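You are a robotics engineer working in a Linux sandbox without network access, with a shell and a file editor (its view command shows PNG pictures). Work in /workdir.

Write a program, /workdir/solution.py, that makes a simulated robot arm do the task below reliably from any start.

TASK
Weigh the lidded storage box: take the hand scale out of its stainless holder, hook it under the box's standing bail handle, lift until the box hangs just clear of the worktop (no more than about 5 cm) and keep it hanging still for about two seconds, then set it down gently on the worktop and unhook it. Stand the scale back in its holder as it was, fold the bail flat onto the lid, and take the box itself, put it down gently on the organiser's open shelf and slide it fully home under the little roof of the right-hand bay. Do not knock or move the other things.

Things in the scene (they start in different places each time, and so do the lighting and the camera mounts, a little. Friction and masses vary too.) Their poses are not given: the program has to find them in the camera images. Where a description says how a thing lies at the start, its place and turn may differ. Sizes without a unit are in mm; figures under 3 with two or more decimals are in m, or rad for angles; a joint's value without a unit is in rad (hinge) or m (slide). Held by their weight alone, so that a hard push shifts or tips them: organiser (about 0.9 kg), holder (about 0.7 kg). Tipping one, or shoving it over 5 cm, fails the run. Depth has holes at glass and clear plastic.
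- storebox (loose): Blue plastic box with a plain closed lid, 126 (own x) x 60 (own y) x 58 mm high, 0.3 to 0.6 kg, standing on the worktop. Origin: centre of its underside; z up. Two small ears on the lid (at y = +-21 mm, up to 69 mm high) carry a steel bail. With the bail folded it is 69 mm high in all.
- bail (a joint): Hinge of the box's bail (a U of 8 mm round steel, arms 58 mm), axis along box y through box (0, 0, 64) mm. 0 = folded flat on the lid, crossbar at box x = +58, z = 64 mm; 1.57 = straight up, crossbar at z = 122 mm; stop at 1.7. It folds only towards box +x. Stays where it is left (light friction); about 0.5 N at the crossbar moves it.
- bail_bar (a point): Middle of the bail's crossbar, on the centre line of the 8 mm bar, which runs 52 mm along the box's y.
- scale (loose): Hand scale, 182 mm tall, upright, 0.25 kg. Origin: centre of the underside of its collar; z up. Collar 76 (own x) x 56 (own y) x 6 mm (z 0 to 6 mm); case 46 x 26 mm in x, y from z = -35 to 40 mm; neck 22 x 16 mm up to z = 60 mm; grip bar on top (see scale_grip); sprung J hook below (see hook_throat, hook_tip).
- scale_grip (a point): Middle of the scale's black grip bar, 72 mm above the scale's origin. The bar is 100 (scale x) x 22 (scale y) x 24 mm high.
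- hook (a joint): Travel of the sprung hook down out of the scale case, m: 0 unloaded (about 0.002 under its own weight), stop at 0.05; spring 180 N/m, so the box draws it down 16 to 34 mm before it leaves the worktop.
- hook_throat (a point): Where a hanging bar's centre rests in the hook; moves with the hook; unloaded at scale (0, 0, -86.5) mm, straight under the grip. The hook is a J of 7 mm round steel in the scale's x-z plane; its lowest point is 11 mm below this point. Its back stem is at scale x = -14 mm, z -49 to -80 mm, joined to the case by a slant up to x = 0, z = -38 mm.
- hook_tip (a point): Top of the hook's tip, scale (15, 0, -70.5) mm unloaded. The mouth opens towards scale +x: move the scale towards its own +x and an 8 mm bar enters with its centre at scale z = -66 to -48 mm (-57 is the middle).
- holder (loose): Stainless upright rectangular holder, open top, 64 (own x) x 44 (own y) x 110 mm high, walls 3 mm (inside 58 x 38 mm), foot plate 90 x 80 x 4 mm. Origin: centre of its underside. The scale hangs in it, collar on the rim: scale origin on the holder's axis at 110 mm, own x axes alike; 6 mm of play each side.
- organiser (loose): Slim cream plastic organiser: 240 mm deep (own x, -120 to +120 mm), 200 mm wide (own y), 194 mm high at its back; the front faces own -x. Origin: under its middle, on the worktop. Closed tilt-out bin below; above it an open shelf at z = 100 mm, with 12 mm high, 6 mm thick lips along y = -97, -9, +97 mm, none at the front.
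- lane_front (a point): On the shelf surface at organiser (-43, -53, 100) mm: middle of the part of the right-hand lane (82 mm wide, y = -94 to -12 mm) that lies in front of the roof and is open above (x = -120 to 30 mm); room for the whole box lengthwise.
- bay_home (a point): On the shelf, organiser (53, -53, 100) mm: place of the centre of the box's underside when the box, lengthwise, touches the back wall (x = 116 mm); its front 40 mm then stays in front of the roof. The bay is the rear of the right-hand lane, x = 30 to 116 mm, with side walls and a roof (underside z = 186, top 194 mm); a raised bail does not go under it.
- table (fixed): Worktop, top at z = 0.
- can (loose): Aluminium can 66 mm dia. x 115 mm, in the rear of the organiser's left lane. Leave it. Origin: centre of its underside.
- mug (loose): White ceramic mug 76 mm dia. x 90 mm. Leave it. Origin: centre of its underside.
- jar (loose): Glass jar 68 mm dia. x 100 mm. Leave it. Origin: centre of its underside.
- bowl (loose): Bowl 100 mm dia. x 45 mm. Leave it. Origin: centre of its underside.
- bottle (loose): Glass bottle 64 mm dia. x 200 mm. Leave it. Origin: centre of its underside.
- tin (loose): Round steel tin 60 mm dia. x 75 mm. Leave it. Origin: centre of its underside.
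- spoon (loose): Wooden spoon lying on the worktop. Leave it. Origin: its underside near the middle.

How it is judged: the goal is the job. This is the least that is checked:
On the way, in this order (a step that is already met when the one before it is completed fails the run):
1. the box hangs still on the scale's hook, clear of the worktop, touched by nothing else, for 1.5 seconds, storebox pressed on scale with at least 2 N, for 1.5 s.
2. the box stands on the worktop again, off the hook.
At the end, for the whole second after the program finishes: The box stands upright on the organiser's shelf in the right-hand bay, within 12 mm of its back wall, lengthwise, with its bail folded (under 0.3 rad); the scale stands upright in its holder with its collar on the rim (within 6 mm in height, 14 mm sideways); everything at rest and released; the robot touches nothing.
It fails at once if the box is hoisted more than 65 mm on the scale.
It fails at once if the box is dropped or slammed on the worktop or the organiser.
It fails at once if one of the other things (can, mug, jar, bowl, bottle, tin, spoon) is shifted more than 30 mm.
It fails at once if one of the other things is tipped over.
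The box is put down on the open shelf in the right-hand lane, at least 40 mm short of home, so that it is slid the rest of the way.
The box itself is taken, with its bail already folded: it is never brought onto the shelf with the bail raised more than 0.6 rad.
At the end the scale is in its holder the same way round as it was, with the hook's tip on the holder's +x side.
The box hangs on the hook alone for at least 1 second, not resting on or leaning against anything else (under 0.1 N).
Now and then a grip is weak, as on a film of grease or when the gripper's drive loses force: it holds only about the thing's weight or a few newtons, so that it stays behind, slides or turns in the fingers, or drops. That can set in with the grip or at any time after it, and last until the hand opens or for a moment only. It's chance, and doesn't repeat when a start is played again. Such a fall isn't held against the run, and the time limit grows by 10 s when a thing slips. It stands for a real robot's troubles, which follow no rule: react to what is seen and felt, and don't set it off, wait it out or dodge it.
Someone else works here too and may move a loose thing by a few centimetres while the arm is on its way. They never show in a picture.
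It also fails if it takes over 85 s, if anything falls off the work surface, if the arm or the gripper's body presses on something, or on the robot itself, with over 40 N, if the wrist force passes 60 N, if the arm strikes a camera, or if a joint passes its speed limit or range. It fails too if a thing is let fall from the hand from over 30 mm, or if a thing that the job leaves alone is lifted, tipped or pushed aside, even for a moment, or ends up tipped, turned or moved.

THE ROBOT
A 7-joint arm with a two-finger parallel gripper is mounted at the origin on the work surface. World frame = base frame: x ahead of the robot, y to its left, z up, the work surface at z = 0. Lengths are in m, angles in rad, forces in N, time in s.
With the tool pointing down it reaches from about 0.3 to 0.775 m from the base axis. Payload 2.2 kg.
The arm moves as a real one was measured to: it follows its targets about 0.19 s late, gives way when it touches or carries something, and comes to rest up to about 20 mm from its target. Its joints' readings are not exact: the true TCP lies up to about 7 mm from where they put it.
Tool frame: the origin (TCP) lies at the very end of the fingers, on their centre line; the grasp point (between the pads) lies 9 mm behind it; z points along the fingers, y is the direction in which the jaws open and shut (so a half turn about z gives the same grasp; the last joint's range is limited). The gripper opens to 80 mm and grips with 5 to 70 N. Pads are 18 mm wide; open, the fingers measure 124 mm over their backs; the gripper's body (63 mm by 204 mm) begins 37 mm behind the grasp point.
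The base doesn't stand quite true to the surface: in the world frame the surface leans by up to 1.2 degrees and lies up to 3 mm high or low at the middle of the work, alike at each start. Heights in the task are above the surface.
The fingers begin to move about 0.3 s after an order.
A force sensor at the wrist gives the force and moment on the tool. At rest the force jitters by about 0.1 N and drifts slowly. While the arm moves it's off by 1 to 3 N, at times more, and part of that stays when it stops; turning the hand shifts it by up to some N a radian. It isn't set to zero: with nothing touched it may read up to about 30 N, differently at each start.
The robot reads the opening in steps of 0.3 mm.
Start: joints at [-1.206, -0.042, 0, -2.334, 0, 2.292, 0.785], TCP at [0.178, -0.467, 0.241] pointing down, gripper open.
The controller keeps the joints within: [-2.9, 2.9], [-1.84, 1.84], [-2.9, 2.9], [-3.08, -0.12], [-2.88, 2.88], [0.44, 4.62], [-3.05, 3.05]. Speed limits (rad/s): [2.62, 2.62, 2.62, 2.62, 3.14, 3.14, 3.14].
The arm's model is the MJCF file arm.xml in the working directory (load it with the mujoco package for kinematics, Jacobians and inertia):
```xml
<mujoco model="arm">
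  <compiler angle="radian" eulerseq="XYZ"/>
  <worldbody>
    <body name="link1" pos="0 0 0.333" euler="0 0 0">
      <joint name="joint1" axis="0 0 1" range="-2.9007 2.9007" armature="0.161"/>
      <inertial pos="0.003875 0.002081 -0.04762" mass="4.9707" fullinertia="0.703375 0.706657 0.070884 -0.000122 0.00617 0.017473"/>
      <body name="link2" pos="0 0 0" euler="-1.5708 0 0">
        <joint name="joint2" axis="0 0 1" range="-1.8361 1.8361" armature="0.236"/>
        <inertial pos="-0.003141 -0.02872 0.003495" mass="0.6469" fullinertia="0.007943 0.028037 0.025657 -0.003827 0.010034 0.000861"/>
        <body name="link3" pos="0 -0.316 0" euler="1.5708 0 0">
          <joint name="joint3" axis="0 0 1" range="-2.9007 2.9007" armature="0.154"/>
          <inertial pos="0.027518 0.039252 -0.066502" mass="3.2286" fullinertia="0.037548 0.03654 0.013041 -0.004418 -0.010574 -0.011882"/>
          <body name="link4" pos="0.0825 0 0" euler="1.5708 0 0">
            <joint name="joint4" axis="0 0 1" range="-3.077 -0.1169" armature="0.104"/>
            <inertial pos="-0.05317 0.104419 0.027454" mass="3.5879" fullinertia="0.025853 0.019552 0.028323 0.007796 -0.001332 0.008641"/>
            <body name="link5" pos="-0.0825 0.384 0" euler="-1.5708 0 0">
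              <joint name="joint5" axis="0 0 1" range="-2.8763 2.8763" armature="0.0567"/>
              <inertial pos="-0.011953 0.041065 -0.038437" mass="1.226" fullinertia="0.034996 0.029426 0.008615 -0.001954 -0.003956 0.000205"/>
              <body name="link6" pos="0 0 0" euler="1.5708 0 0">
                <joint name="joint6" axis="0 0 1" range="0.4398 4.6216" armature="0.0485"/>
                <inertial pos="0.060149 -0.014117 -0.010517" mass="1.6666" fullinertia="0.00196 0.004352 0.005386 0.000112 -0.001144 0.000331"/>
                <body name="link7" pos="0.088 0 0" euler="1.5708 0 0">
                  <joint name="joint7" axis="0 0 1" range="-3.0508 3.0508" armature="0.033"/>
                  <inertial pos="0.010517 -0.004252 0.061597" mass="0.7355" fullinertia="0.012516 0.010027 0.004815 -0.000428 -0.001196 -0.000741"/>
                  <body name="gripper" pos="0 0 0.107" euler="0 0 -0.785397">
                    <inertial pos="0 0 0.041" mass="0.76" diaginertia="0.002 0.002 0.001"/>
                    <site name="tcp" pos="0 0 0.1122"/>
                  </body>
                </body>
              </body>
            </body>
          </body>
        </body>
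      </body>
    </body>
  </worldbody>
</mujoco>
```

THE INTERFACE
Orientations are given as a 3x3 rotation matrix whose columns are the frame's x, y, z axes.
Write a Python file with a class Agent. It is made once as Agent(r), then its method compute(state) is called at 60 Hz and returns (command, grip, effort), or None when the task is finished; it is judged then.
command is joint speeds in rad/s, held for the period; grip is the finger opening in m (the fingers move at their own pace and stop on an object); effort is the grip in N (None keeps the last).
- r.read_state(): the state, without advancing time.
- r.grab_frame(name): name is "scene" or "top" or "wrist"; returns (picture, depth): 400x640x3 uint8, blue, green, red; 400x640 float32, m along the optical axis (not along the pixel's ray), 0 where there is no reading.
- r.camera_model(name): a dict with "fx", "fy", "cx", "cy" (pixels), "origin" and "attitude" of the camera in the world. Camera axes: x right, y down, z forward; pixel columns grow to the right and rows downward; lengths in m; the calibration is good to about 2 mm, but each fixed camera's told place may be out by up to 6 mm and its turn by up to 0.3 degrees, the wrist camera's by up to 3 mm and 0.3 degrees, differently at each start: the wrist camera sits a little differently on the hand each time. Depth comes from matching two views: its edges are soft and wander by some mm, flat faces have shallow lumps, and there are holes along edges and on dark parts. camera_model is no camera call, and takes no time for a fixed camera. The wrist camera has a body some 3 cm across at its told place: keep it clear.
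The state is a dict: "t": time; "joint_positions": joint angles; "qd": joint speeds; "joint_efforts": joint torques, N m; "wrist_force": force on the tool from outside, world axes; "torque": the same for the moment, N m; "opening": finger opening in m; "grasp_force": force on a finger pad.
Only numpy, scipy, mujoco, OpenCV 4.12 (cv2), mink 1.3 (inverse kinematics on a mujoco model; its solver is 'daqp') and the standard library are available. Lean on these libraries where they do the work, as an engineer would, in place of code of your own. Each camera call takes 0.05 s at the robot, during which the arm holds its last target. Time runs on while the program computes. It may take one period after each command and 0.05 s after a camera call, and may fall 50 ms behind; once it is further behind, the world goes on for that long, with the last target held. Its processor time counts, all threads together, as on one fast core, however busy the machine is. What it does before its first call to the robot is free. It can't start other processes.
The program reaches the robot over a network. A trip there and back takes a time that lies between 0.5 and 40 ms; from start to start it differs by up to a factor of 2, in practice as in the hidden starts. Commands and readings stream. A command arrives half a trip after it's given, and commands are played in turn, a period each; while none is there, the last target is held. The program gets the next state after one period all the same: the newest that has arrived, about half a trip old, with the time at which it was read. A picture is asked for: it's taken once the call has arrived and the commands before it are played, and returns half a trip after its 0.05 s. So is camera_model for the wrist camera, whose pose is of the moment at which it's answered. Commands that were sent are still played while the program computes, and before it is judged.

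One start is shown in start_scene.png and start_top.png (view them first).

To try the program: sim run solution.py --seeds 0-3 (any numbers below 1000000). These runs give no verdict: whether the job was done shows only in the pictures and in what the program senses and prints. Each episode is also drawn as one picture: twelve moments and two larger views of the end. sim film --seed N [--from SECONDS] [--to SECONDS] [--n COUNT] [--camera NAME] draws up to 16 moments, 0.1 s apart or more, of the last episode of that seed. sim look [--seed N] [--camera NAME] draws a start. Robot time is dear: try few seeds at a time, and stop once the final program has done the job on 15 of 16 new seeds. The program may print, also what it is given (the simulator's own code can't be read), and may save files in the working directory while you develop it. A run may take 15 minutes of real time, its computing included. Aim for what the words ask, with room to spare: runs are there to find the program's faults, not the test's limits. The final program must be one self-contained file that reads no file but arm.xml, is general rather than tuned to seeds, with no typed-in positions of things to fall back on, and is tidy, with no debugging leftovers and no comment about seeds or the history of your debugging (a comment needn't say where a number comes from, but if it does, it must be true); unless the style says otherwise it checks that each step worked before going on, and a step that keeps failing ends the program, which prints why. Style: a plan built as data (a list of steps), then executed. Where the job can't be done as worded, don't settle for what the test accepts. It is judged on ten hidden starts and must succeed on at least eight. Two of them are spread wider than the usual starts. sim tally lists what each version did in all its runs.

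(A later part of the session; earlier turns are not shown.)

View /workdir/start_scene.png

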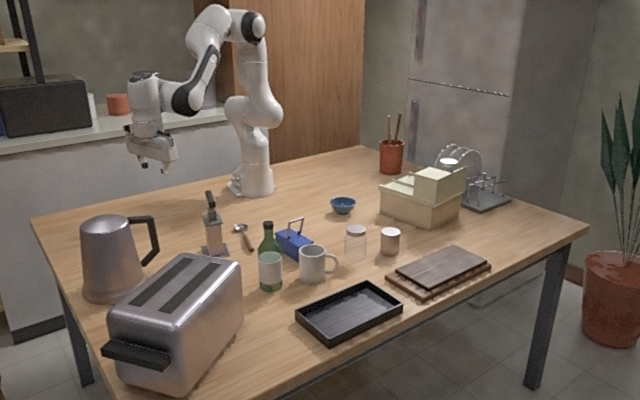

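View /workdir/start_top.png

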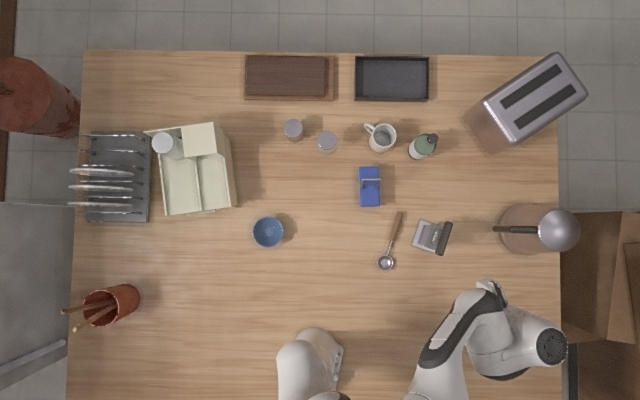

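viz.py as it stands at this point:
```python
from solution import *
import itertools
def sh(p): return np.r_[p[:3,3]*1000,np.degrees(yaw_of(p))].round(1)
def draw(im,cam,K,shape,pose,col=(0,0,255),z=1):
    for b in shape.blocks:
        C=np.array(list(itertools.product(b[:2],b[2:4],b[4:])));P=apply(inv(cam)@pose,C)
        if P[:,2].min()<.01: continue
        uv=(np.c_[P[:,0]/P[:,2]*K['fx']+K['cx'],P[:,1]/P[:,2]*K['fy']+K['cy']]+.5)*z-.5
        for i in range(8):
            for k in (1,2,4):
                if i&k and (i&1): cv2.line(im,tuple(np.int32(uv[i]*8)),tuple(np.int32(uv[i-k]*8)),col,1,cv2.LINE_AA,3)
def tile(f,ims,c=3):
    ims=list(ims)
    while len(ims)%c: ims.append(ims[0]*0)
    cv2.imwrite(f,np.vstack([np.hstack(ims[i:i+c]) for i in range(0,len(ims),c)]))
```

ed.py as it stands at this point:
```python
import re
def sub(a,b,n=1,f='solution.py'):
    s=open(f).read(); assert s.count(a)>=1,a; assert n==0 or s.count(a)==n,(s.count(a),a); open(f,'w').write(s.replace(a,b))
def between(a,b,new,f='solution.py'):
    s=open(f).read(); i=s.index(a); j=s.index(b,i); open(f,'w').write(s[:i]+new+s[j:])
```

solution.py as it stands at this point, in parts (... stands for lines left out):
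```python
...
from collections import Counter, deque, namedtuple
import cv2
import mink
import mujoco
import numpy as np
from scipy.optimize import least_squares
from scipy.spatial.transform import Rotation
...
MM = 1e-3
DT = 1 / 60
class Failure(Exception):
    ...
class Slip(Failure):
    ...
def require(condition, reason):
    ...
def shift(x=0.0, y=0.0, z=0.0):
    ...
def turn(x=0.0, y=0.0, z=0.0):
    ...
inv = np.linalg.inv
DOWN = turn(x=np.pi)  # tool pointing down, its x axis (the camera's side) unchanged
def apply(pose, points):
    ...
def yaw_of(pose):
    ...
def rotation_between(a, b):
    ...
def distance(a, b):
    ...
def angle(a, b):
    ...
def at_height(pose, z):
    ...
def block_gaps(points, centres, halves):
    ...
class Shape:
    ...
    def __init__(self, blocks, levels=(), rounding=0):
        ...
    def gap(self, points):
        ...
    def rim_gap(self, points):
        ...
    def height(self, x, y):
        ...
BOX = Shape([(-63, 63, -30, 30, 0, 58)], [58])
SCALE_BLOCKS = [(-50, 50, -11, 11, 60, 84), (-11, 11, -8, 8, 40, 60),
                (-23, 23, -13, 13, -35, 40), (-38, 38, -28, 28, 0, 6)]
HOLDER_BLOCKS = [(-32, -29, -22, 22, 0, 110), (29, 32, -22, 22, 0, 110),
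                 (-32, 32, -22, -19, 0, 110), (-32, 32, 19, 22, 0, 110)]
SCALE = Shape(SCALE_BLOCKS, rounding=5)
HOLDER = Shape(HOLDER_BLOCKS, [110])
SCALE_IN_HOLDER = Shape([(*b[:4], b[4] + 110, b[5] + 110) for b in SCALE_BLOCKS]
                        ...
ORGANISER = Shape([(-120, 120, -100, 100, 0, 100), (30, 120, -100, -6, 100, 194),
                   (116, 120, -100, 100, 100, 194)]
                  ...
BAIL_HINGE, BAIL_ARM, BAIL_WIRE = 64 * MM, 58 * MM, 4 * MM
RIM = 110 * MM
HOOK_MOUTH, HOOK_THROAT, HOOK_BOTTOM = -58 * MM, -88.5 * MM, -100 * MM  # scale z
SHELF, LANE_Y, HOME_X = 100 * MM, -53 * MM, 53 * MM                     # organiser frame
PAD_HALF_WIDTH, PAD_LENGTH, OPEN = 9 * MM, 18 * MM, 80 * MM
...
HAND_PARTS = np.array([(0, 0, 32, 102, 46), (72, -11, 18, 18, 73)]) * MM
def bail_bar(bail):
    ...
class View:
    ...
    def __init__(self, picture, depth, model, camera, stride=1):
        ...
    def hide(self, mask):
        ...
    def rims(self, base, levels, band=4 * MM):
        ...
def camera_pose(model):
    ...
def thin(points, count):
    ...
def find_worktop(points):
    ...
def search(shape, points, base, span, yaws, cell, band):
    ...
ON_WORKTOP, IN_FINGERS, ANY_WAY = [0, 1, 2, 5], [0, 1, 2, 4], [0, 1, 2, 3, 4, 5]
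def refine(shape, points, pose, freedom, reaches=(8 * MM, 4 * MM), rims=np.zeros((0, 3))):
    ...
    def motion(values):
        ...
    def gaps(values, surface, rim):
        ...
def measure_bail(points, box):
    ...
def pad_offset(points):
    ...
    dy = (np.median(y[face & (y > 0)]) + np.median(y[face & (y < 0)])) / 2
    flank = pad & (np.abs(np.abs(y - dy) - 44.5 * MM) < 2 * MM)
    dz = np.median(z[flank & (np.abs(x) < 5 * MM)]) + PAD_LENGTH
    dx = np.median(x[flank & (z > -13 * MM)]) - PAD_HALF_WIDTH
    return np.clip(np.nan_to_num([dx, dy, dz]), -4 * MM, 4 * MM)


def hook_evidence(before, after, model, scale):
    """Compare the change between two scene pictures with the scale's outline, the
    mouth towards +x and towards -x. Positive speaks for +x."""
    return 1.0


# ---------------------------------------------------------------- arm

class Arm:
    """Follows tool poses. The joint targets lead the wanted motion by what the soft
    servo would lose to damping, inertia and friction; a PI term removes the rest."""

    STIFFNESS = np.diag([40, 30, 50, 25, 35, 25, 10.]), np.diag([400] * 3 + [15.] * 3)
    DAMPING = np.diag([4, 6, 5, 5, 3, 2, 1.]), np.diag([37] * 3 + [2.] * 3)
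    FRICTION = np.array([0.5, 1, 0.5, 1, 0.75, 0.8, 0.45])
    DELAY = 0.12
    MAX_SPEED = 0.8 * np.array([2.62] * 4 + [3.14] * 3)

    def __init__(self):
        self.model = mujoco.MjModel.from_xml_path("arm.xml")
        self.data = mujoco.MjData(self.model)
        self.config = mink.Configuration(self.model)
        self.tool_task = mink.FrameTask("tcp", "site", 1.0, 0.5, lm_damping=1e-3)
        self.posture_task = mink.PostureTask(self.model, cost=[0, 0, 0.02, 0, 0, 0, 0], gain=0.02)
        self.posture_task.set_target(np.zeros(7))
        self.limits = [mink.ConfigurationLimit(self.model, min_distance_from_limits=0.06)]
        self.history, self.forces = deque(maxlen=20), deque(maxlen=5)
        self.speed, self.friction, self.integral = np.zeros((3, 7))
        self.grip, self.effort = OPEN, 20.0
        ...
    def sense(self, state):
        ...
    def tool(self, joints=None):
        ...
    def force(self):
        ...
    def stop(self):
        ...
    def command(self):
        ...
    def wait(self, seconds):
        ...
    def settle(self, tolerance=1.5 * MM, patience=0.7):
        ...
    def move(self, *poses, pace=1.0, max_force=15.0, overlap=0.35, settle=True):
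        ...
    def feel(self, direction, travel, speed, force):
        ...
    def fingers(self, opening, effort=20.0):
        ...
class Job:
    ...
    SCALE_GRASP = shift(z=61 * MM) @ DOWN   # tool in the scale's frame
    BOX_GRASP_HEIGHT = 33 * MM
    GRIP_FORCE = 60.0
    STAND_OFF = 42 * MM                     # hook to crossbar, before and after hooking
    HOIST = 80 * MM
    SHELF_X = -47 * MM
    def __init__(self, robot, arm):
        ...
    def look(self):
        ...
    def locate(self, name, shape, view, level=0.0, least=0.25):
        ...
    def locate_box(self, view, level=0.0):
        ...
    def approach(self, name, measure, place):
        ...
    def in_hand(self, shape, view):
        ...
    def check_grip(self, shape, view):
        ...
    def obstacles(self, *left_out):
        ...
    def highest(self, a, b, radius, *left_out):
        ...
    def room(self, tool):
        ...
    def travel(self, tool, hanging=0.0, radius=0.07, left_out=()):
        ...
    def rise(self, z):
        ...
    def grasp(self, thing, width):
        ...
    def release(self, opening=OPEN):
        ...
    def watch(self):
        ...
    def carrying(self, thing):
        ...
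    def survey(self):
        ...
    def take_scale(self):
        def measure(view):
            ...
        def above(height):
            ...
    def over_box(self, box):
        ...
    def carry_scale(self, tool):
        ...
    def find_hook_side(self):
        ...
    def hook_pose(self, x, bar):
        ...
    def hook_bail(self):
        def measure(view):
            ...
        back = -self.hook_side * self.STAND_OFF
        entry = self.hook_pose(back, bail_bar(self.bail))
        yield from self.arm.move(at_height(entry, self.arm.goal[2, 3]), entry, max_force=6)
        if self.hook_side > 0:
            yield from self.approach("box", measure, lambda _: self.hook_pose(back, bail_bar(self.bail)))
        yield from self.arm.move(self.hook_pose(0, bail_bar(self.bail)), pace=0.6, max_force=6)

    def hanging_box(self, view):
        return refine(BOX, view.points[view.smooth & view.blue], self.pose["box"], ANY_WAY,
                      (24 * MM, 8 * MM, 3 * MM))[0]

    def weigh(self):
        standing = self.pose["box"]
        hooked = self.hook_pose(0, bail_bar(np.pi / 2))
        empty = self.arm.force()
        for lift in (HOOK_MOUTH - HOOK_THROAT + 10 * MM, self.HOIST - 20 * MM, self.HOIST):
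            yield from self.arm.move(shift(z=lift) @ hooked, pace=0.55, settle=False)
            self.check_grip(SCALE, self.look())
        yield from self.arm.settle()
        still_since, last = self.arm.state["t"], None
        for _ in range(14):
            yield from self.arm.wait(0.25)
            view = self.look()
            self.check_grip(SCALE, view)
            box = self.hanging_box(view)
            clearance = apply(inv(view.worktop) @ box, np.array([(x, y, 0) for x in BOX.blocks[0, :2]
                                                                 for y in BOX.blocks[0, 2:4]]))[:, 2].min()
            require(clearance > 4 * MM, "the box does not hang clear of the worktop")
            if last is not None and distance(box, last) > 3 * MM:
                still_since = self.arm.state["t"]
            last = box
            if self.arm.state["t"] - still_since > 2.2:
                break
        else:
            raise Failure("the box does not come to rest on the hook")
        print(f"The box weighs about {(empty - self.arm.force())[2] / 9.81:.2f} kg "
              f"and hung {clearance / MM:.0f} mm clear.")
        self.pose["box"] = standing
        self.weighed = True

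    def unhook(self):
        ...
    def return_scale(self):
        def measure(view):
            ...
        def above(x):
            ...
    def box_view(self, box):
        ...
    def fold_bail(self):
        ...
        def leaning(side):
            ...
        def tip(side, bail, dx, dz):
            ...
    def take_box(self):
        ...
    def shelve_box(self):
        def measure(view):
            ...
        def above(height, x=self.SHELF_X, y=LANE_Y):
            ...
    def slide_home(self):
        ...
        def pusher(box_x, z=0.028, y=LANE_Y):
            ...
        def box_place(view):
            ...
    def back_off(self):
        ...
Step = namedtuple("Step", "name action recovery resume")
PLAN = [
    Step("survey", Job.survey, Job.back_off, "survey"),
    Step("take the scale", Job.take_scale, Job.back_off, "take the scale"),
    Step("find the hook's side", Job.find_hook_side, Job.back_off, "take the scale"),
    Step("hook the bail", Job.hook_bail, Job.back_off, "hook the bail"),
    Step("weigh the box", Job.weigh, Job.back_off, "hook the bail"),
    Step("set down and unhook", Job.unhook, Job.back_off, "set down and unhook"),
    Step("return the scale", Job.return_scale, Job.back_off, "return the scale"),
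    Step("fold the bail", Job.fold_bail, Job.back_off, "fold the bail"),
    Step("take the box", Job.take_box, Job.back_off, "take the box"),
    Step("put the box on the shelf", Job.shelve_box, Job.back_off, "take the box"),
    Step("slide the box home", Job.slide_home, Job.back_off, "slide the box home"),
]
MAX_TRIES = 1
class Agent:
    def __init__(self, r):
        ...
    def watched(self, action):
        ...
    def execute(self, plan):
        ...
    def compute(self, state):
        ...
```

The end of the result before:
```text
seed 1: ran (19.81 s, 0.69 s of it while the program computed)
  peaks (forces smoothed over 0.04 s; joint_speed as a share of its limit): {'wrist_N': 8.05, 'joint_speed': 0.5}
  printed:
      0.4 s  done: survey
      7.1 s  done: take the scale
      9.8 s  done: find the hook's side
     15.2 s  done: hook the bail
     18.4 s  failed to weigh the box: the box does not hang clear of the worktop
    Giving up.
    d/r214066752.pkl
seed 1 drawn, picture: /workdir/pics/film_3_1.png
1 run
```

```bash
cd /workdir; cat > show.py <<'E'
import sys,pickle,glob,os
from viz import *
np.set_printoptions(precision=2,suppress=True,linewidth=200)
def load(f): return pickle.load(open(sorted(glob.glob('d/r*.pkl'),key=os.path.getmtime)[int(f)] if f[0]=='-' else f,'rb'))
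A=Arm()
if __name__=='__main__':
  D=load(sys.argv[1]);t0,t1=map(float,sys.argv[2:4]);ims=[];fr=D['fr']
  for i,f in enumerate(fr):
    if not t0<=f['st']['t']<=t1: continue
    im=f['im'].copy();nx=fr[i+1] if i+1<len(fr) else dict(f,pose=D['pose'])
    tool=A.tool(f['st']['joint_positions'])
    if f['n']=='wrist':
        cam=tool@D['mount']
        for n,s in (('box',BOX),('holder',HOLDER),('organiser',ORGANISER)):
            if n in nx['pose']: draw(im,cam,D['lens'],s,nx['pose'][n])
        if nx['held'] is not None: draw(im,D['mount'],D['lens'],SCALE if f['st']['opening']<.04 else BOX,nx['held'],(0,255,0))
    h=nx['held']
    print('%.1f'%f['st']['t'],f['n'],sh(tool),'held',None if h is None else np.r_[h[:3,3]*1e3,np.degrees(Rotation.from_matrix((DOWN@h)[:3,:3]).as_rotvec()[1])],*[(n[0]+str(sh(p))) for n,p in nx['pose'].items() if n not in f['pose'] or not np.allclose(p,f['pose'][n])],nx['bail'] and round(nx['bail'],2),'F',f['st']['wrist_force'],round(f['st']['grasp_force'],1))
    cv2.putText(im,'%.1f'%f['st']['t'],(5,25),0,.8,(0,255,255),2);ims.append(im)
  if len(ims)>12: ims=[ims[int(i)] for i in np.linspace(0,len(ims)-1,12)]
  tile('m.png',ims)
E
python3 show.py -1 4 99
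python3 - <<'E'
from show import *
D=load('-1');S=[f for f in D['fr'] if f['n']=='scene'];f=S[1]
T=A.tool(f['st']['joint_positions'])@f['held'];P=apply(inv(camera_pose(f['model']))@T,np.array([0,0,-.04]));K=f['model'];u,v=int(P[0]/P[2]*K['fx']+K['cx']),int(P[1]/P[2]*K['fy']+K['cy'])
c=lambda a:cv2.resize(a[v-45:v+45,u-35:u+35],None,fx=7,fy=7,interpolation=cv2.INTER_CUBIC)
cv2.imwrite('m2.png',np.hstack([c(f['im']),c(S[0]['im']),c(cv2.absdiff(f['im'],S[0]['im']))*2,c(cv2.applyColorMap(np.uint8(np.clip((f['dp']-1.3)/.8,0,1)*255),cv2.COLORMAP_TURBO))]))
E
```

View /workdir/m.png

View /workdir/m2.png

View /workdir/pics/film_3_1.png

```text
4.8 wrist [ 563.5 -320.5  175.    -5.1] held [-0.19  0.39 60.83  0.31] None F [ 2.12 -0.48 -2.8 ] 59.9
5.6 wrist [ 564.7 -321.4  193.8   -4.9] held [-0.22  0.45 60.84  0.34] None F [ 2.4  -0.69 -4.62] 59.9
7.1 wrist [ 561.4 -319.6  298.4   -4.9] held [-0.19  0.43 60.81  0.36] None F [ 2.56 -0.72 -4.64] 59.9
9.9 scene [368.7 -42.  303.7  34.5] held [-0.19  0.43 60.81  0.36] None F [ 0.87  1.37 -4.53] 59.9
11.0 wrist [369.1 -41.1 303.5  -7. ] held [-0.2   0.46 60.75  0.33] b[441.  -58.1   6.3  -1. ] 1.38 F [ 2.82 -0.87 -4.6 ] 59.9
12.1 wrist [379.9 -55.6 310.   -1.2] held [-0.2   0.48 60.73  0.37] b[439.9 -59.1   6.2  -0.9] 1.36 F [ 2.41 -0.65 -4.94] 59.9
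13.5 wrist [405.6 -58.5 246.2  -0.7] held [-0.2   0.39 60.76  0.36] b[439.6 -58.    5.5  -1.3] 1.37 F [ 2.19 -0.48 -4.09] 59.9
16.2 wrist [434.3 -56.4 284.2  -1.2] held [-0.07  0.35 60.81  0.3 ] 1.37 F [ 2.03 -1.42 -6.69] 59.9
16.9 wrist [433.  -56.  302.1  -1.2] held [-0.29  0.42 60.79  0.39] 1.37 F [ 2.25 -0.74 -9.25] 59.9
17.6 wrist [433.3 -56.9 325.3  -1.3] held [-0.22  0.32 60.8   0.35] 1.37 F [ 2.34 -0.49 -9.59] 59.9
18.4 wrist [433.9 -57.2 326.2  -1.4] held [-0.22  0.32 60.8   0.35] 1.37 F [ 2.09 -0.65 -9.24] 59.9
```

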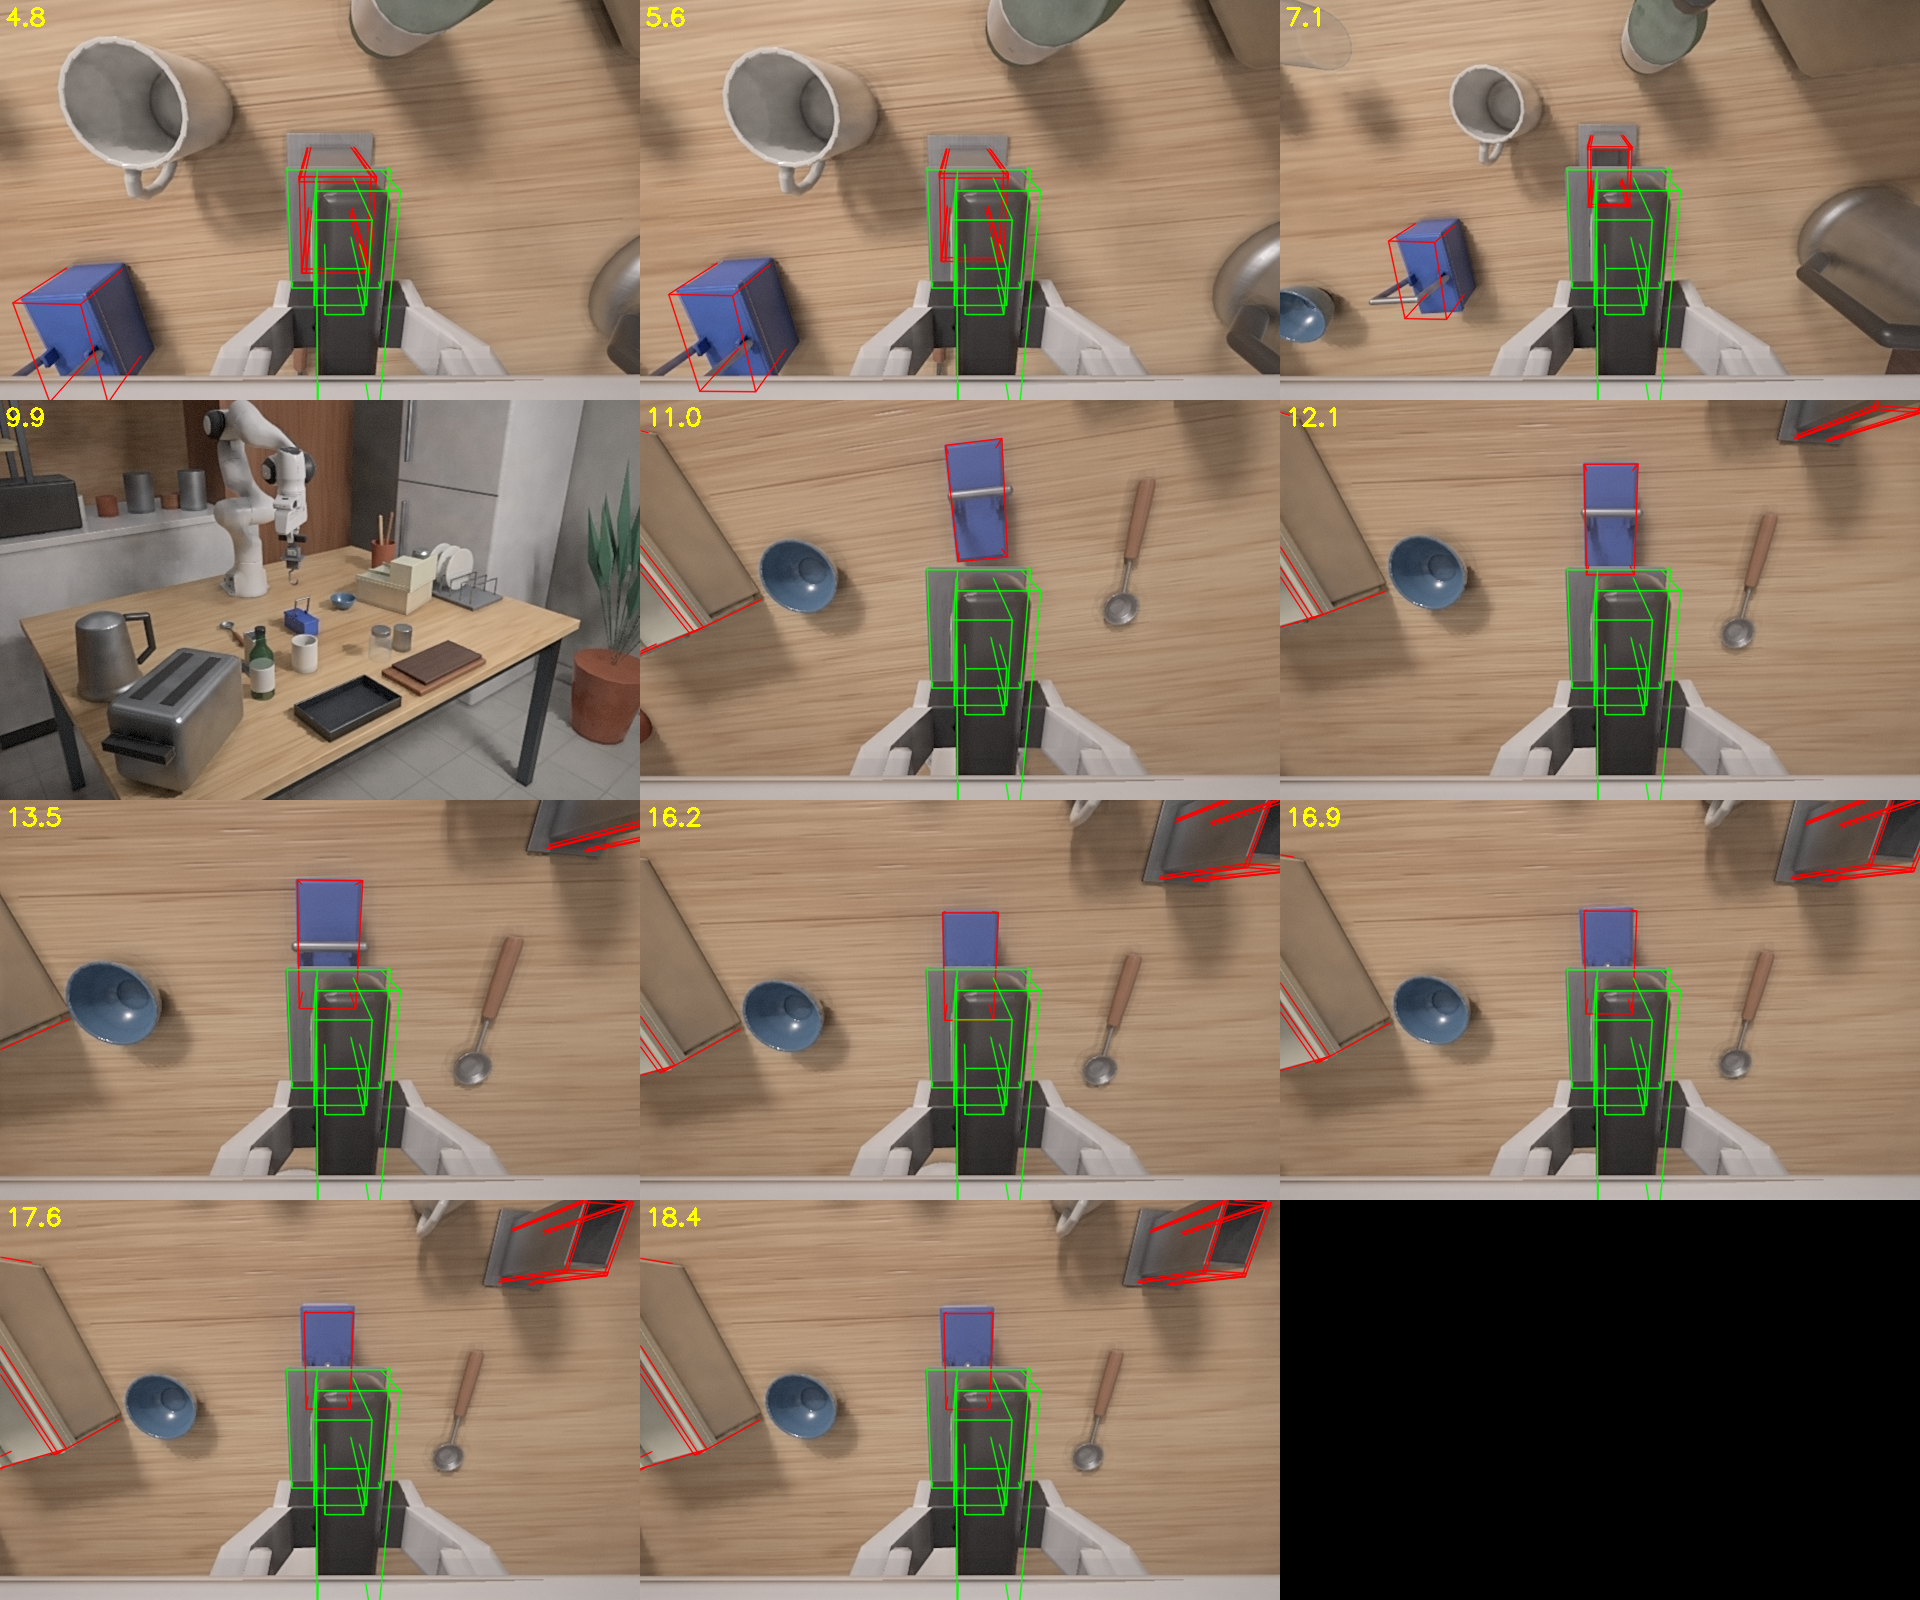

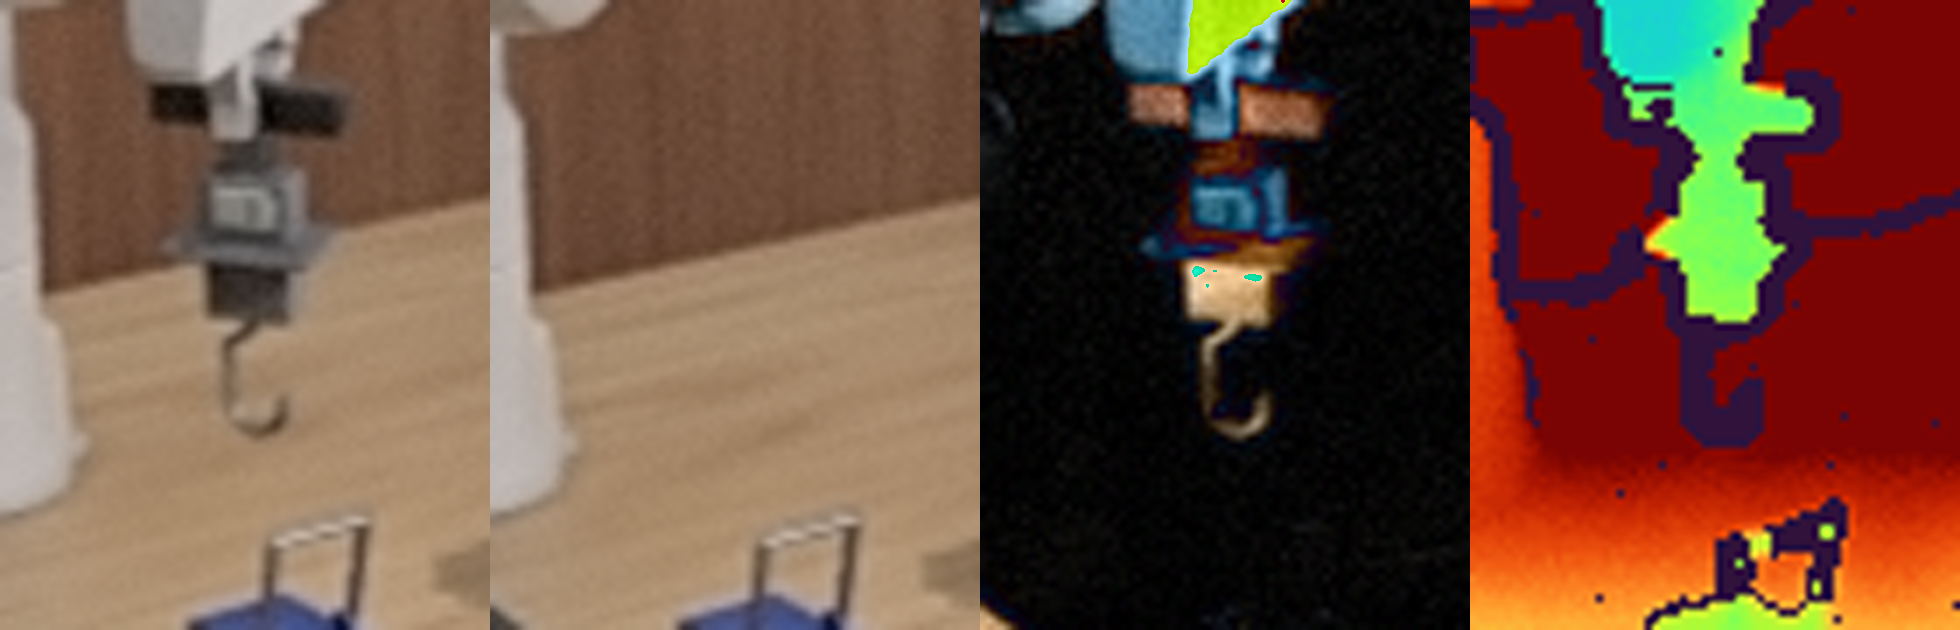

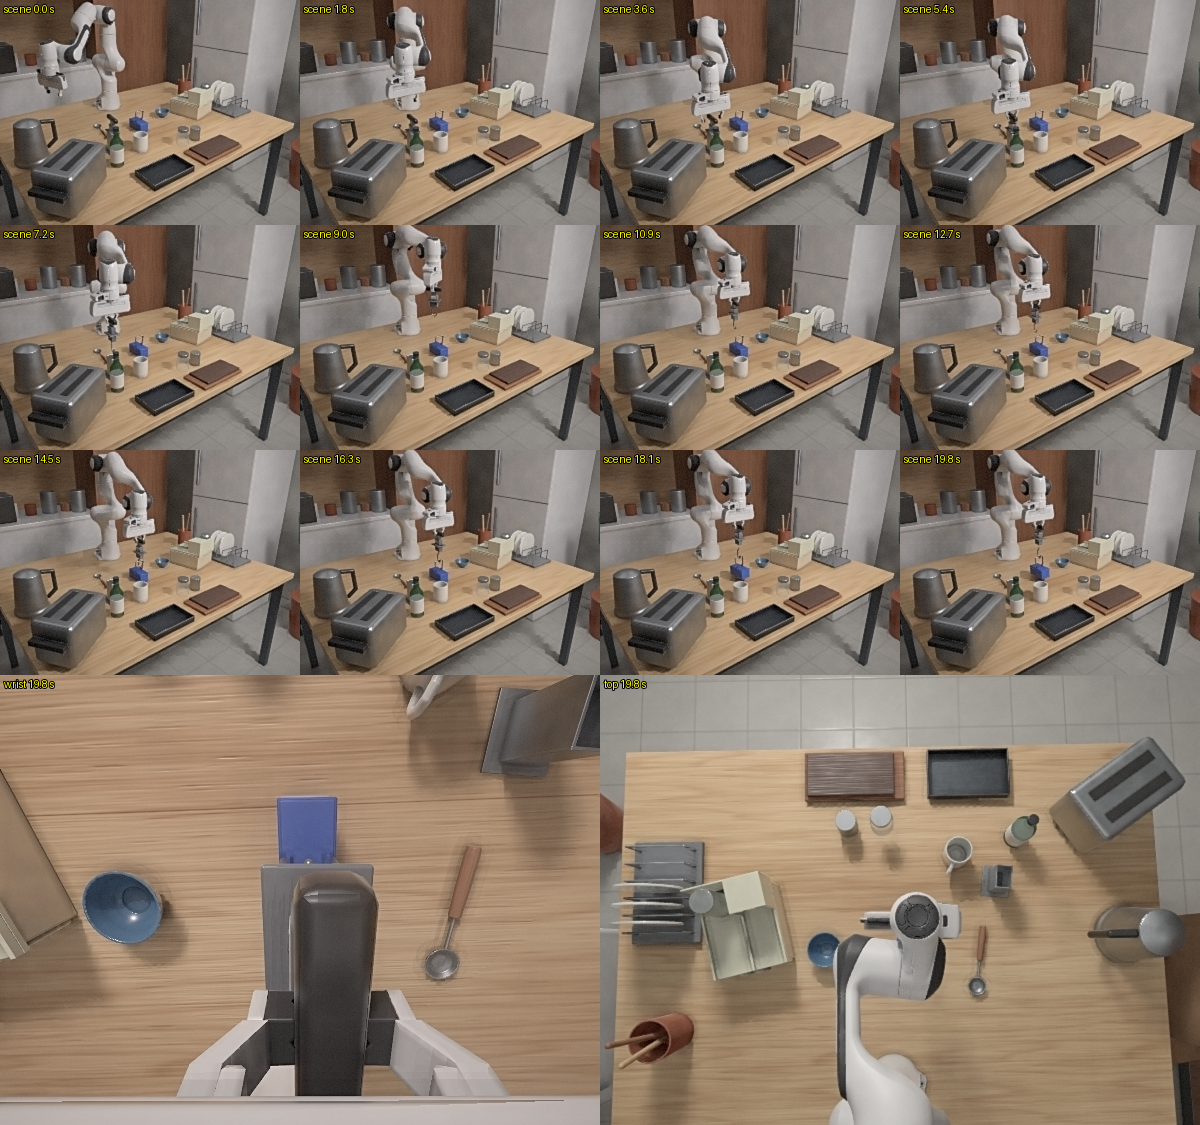

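```bash
cd /workdir; cat > e3.py <<'E'
from ed import *
between('def hook_evidence','# ---------------------------------------------------------------- arm','''def hook_evidence(before, after, model, scale):
    """Match what has appeared in a fixed camera's picture against the hook's outline,
    once with the mouth towards +x and once towards -x. Positive speaks for +x."""
    bow = np.linspace(np.pi, 2 * np.pi, 9)
    wire = np.vstack([[(0, -40), (-14, -51)], np.c_[14.5 * np.cos(bow), 14.5 * np.sin(bow) - 82], [(15, -75)]]) * MM
    change = np.minimum(np.linalg.norm(np.float32(after) - before, axis=2), 60)

    def pixels(side):
        x, y, z = apply(inv(camera_pose(model)) @ scale, np.c_[side * wire[:, 0], 0 * wire[:, 0], wire[:, 1]]).T
        return np.c_[x / z * model["fx"] + model["cx"], y / z * model["fy"] + model["cy"]]

    both = np.vstack([pixels(1), pixels(-1)])
    (u0, v0), (u1, v1) = np.int32(both.min(0)) - (3, -2), np.int32(both.max(0)) + 5
    window = change[max(v0 - 8, 0):v1 + 8, max(u0 - 8, 0):u1 + 8]
    scores = []
    for side in (1, -1):
        drawing = np.zeros((v1 - v0, u1 - u0), np.uint8)
        cv2.polylines(drawing, [np.int32((pixels(side) - (u0, v0)) * 16)], False, 255, 1, cv2.LINE_AA, 4)
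        drawing = cv2.GaussianBlur(np.float32(drawing), (0, 0), 0.7)
        scores.append(cv2.matchTemplate(window, drawing, cv2.TM_CCOEFF_NORMED).max())
    return scores[0] - scores[1]


''')
between('    def hanging_box','    def weigh','''    def hanging_box(self, view):
        """Middle of the lid's visible part, and the height of the box's lowest corner."""
        lid = apply(inv(self.pose["box"]), view.points[view.smooth & view.blue])
        lid = lid[(np.abs(lid[:, :2]) < (0.09, 0.05)).all(1)]
        require(len(lid) > 60, "the box is not under the scale")
        lid = lid[np.abs(lid[:, 2] - np.median(lid[:, 2])) < 6 * MM]
        middle = lid.mean(0)
        slope = least_squares(lambda s: (lid - middle) @ np.r_[-s, 1], [0, 0], loss="cauchy", f_scale=MM).x
        lowest = middle[2] - slope @ middle[:2] - np.abs(slope) @ BOX.halves[0, :2] - BOX.levels[0]
        return middle, lowest

''')
between('            box = self.hanging_box(view)','            require(clearance','            box, clearance = self.hanging_box(view)\n')
sub('distance(box, last) > 3 * MM','np.linalg.norm(box - last) > 2 * MM')
sub('''        standing = self.pose["box"]\n''','')
sub('''        self.pose["box"] = standing\n''','')
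E
python3 e3.py; cat > rep.py <<'E'
from show import *
def job(D,i):
    f=D['fr'][i]
    class R:
        def grab_frame(s,n): return f['im'],f['dp']
        def read_state(s): return f['st']
    j=Job(R(),Arm());j.lens,j.mount,j.pose,j.held=D['lens'],D['mount'],dict(f['pose']),f['held'];return j,j.look()
def idx(D,t): return int(np.argmin([abs(f['st']['t']-t) for f in D['fr']]))
def hook(D):
    S=[f for f in D['fr'] if f['n']=='scene'];f=S[1]
    return hook_evidence(S[0]['im'],f['im'],f['model'],A.tool(f['st']['joint_positions'])@f['held'])
E
python3 - <<'E'
from rep import *
D=load('-1');print(hook(D))
for t in (16.2,16.9,17.6,18.4):
    j,v=job(D,idx(D,t));a,b=j.hanging_box(v);print(a*1e3,b*1e3)
for st,g,_ in D['log'][::4]:
    if st['t']>14.5: print('%.2f'%st['t'],g[:3,3]*1e3,(A.tool(st['joint_positions'])-g)[:3,3]*1e3,st['wrist_force'])
E
```

```text
0.3739079
[37.04  0.05 58.07] -0.1663248723730512
[35.58  3.94 60.8 ] 0.21821160192186245
[39.81  2.25 85.62] 19.820440748929656
[39.7   2.55 85.18] 21.588231149059425
14.54 [445.91 -57.68 245.3 ] [ 1.06 -1.01 -1.21] [ 1.92 -0.41 -4.83]
14.61 [445.91 -57.68 245.3 ] [ 1.07 -0.92 -1.21] [ 1.8  -0.46 -4.77]
14.68 [445.91 -57.68 245.3 ] [ 1.07 -0.84 -1.22] [ 2.23 -0.5  -5.03]
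14.74 [445.91 -57.68 245.3 ] [ 1.01 -0.77 -1.25] [ 1.94 -0.67 -4.47]
14.81 [445.91 -57.68 245.3 ] [ 0.84 -0.72 -1.32] [ 2.2  -0.65 -4.87]
14.88 [445.91 -57.68 245.3 ] [ 0.64 -0.68 -1.41] [ 2.25 -0.53 -4.61]
14.94 [445.91 -57.68 245.3 ] [ 0.48 -0.65 -1.48] [ 1.89 -0.44 -4.76]
15.01 [445.91 -57.68 245.3 ] [ 0.37 -0.62 -1.53] [ 2.14 -0.73 -4.6 ]
15.07 [445.91 -57.68 245.3 ] [ 0.33 -0.6  -1.55] [ 2.23 -0.36 -4.63]
15.14 [445.91 -57.68 245.3 ] [ 0.3  -0.56 -1.56] [ 2.15 -0.61 -4.57]
15.21 [445.91 -57.68 245.3 ] [ 0.28 -0.5  -1.58] [ 2.   -0.73 -4.75]
15.28 [445.87 -57.67 245.45] [ 0.27 -0.43 -1.75] [ 1.94 -0.36 -4.82]
15.34 [445.62 -57.67 246.35] [ 0.47 -0.35 -2.67] [ 2.4  -0.62 -5.03]
15.41 [445.04 -57.66 248.42] [ 0.47 -0.25 -4.43] [ 2.72 -0.73 -5.07]
15.47 [444.11 -57.63 251.77] [ 0.05 -0.09 -6.12] [ 2.33 -1.07 -5.18]
15.54 [442.86 -57.6  256.25] [ 0.17  0.03 -7.03] [ 1.93 -0.55 -5.53]
15.61 [441.38 -57.57 261.55] [ 1.28  0.05 -7.21] [ 2.05 -0.73 -5.41]
15.68 [439.8  -57.53 267.23] [ 2.75  0.03 -7.16] [ 1.95 -0.27 -4.91]
15.74 [438.25 -57.49 272.81] [ 3.61  0.1  -7.26] [ 2.3   0.21 -5.07]
15.81 [436.85 -57.46 277.8 ] [ 3.5   0.27 -7.48] [ 2.67 -0.33 -4.98]
15.88 [435.73 -57.44 281.83] [ 2.71  0.51 -7.43] [ 2.32 -1.34 -4.98]
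15.94 [434.95 -57.42 284.64] [ 1.68  0.73 -6.84] [ 3.04 -1.44 -5.26]
16.01 [434.52 -57.41 286.18] [ 0.68  0.92 -5.75] [ 2.45 -1.93 -5.64]
16.07 [434.38 -57.4  286.68] [ 0.06  1.01 -4.37] [ 2.09 -1.77 -6.36]
16.14 [434.37 -57.4  286.72] [-0.12  1.04 -3.21] [ 2.12 -1.55 -6.48]
16.27 [434.37 -57.4  287.11] [-0.03  1.03 -2.46] [ 2.28 -0.92 -6.52]
16.34 [434.37 -57.4  288.65] [-0.01  1.02 -3.79] [ 2.18 -1.06 -6.79]
16.41 [434.37 -57.4  291.47] [-0.25  1.06 -6.07] [ 2.48 -1.15 -7.45]
16.48 [434.37 -57.4  295.19] [-0.73  1.12 -7.77] [ 2.08 -1.13 -8.32]
16.54 [434.37 -57.4  299.14] [-1.13  1.18 -8.25] [ 1.94 -1.21 -8.2 ]
16.61 [434.37 -57.4  302.6 ] [-1.29  1.21 -7.6 ] [ 2.58 -1.09 -8.6 ]
16.68 [434.37 -57.4  304.98] [-1.25  1.21 -6.38] [ 2.07 -0.81 -8.62]
16.74 [434.37 -57.4  306.06] [-1.22  1.27 -5.18] [ 2.18 -0.33 -8.64]
16.81 [434.37 -57.4  306.21] [-1.22  1.31 -4.44] [ 2.23 -0.52 -9.06]
16.93 [434.37 -57.4  306.43] [-1.27  1.36 -4.22] [ 2.41 -0.55 -9.26]
17.00 [434.37 -57.4  307.63] [-1.11  1.34 -5.22] [ 2.2  -0.53 -9.23]
17.07 [434.37 -57.4  310.14] [-0.83  1.28 -7.  ] [  1.94  -0.61 -10.32]
17.13 [434.37 -57.4  313.7 ] [-0.8   1.19 -8.28] [  1.97  -0.18 -10.32]
17.20 [434.37 -57.4  317.71] [-0.78  1.02 -8.41] [  2.23  -0.17 -10.79]
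17.27 [434.37 -57.4  321.45] [-0.48  0.77 -7.3 ] [  2.17  -1.26 -10.09]
17.33 [434.37 -57.4  324.27] [ 0.08  0.51 -5.29] [ 2.08 -1.13 -9.85]
17.40 [434.37 -57.4  325.81] [ 0.46  0.35 -3.01] [ 2.46 -1.11 -8.78]
17.47 [434.37 -57.4  326.21] [ 0.29  0.36 -1.22] [ 2.69 -0.53 -8.46]
17.60 [434.37 -57.4  326.21] [-1.14  0.55 -0.95] [ 2.2  -0.53 -9.56]
17.67 [434.37 -57.4  326.21] [-1.18  0.56 -0.97] [ 2.45 -0.47 -9.47]
17.73 [434.37 -57.4  326.21] [-1.17  0.56 -0.96] [ 2.49 -0.46 -9.33]
17.80 [434.37 -57.4  326.21] [-1.18  0.55 -0.97] [ 2.12 -0.39 -9.37]
17.87 [434.37 -57.4  326.21] [-1.18  0.54 -0.96] [ 2.41 -0.34 -9.3 ]
17.93 [434.37 -57.4  326.21] [-1.18  0.52 -0.96] [ 2.27 -0.1  -9.38]
18.00 [434.37 -57.4  326.21] [-1.18  0.47 -0.96] [ 2.38 -0.28 -9.22]
18.07 [434.37 -57.4  326.21] [-1.17  0.41 -0.93] [ 2.41 -0.25 -9.29]
18.13 [434.37 -57.4  326.21] [-1.07  0.35 -0.78] [ 2.37 -0.31 -9.34]
18.20 [434.37 -57.4  326.21] [-0.89  0.29 -0.51] [ 2.65 -0.51 -9.16]
18.27 [434.37 -57.4  326.21] [-0.69  0.24 -0.23] [ 2.61 -0.63 -9.28]
18.33 [434.37 -57.4  326.21] [-0.55  0.22 -0.02] [ 2.62 -0.7  -9.33]
```

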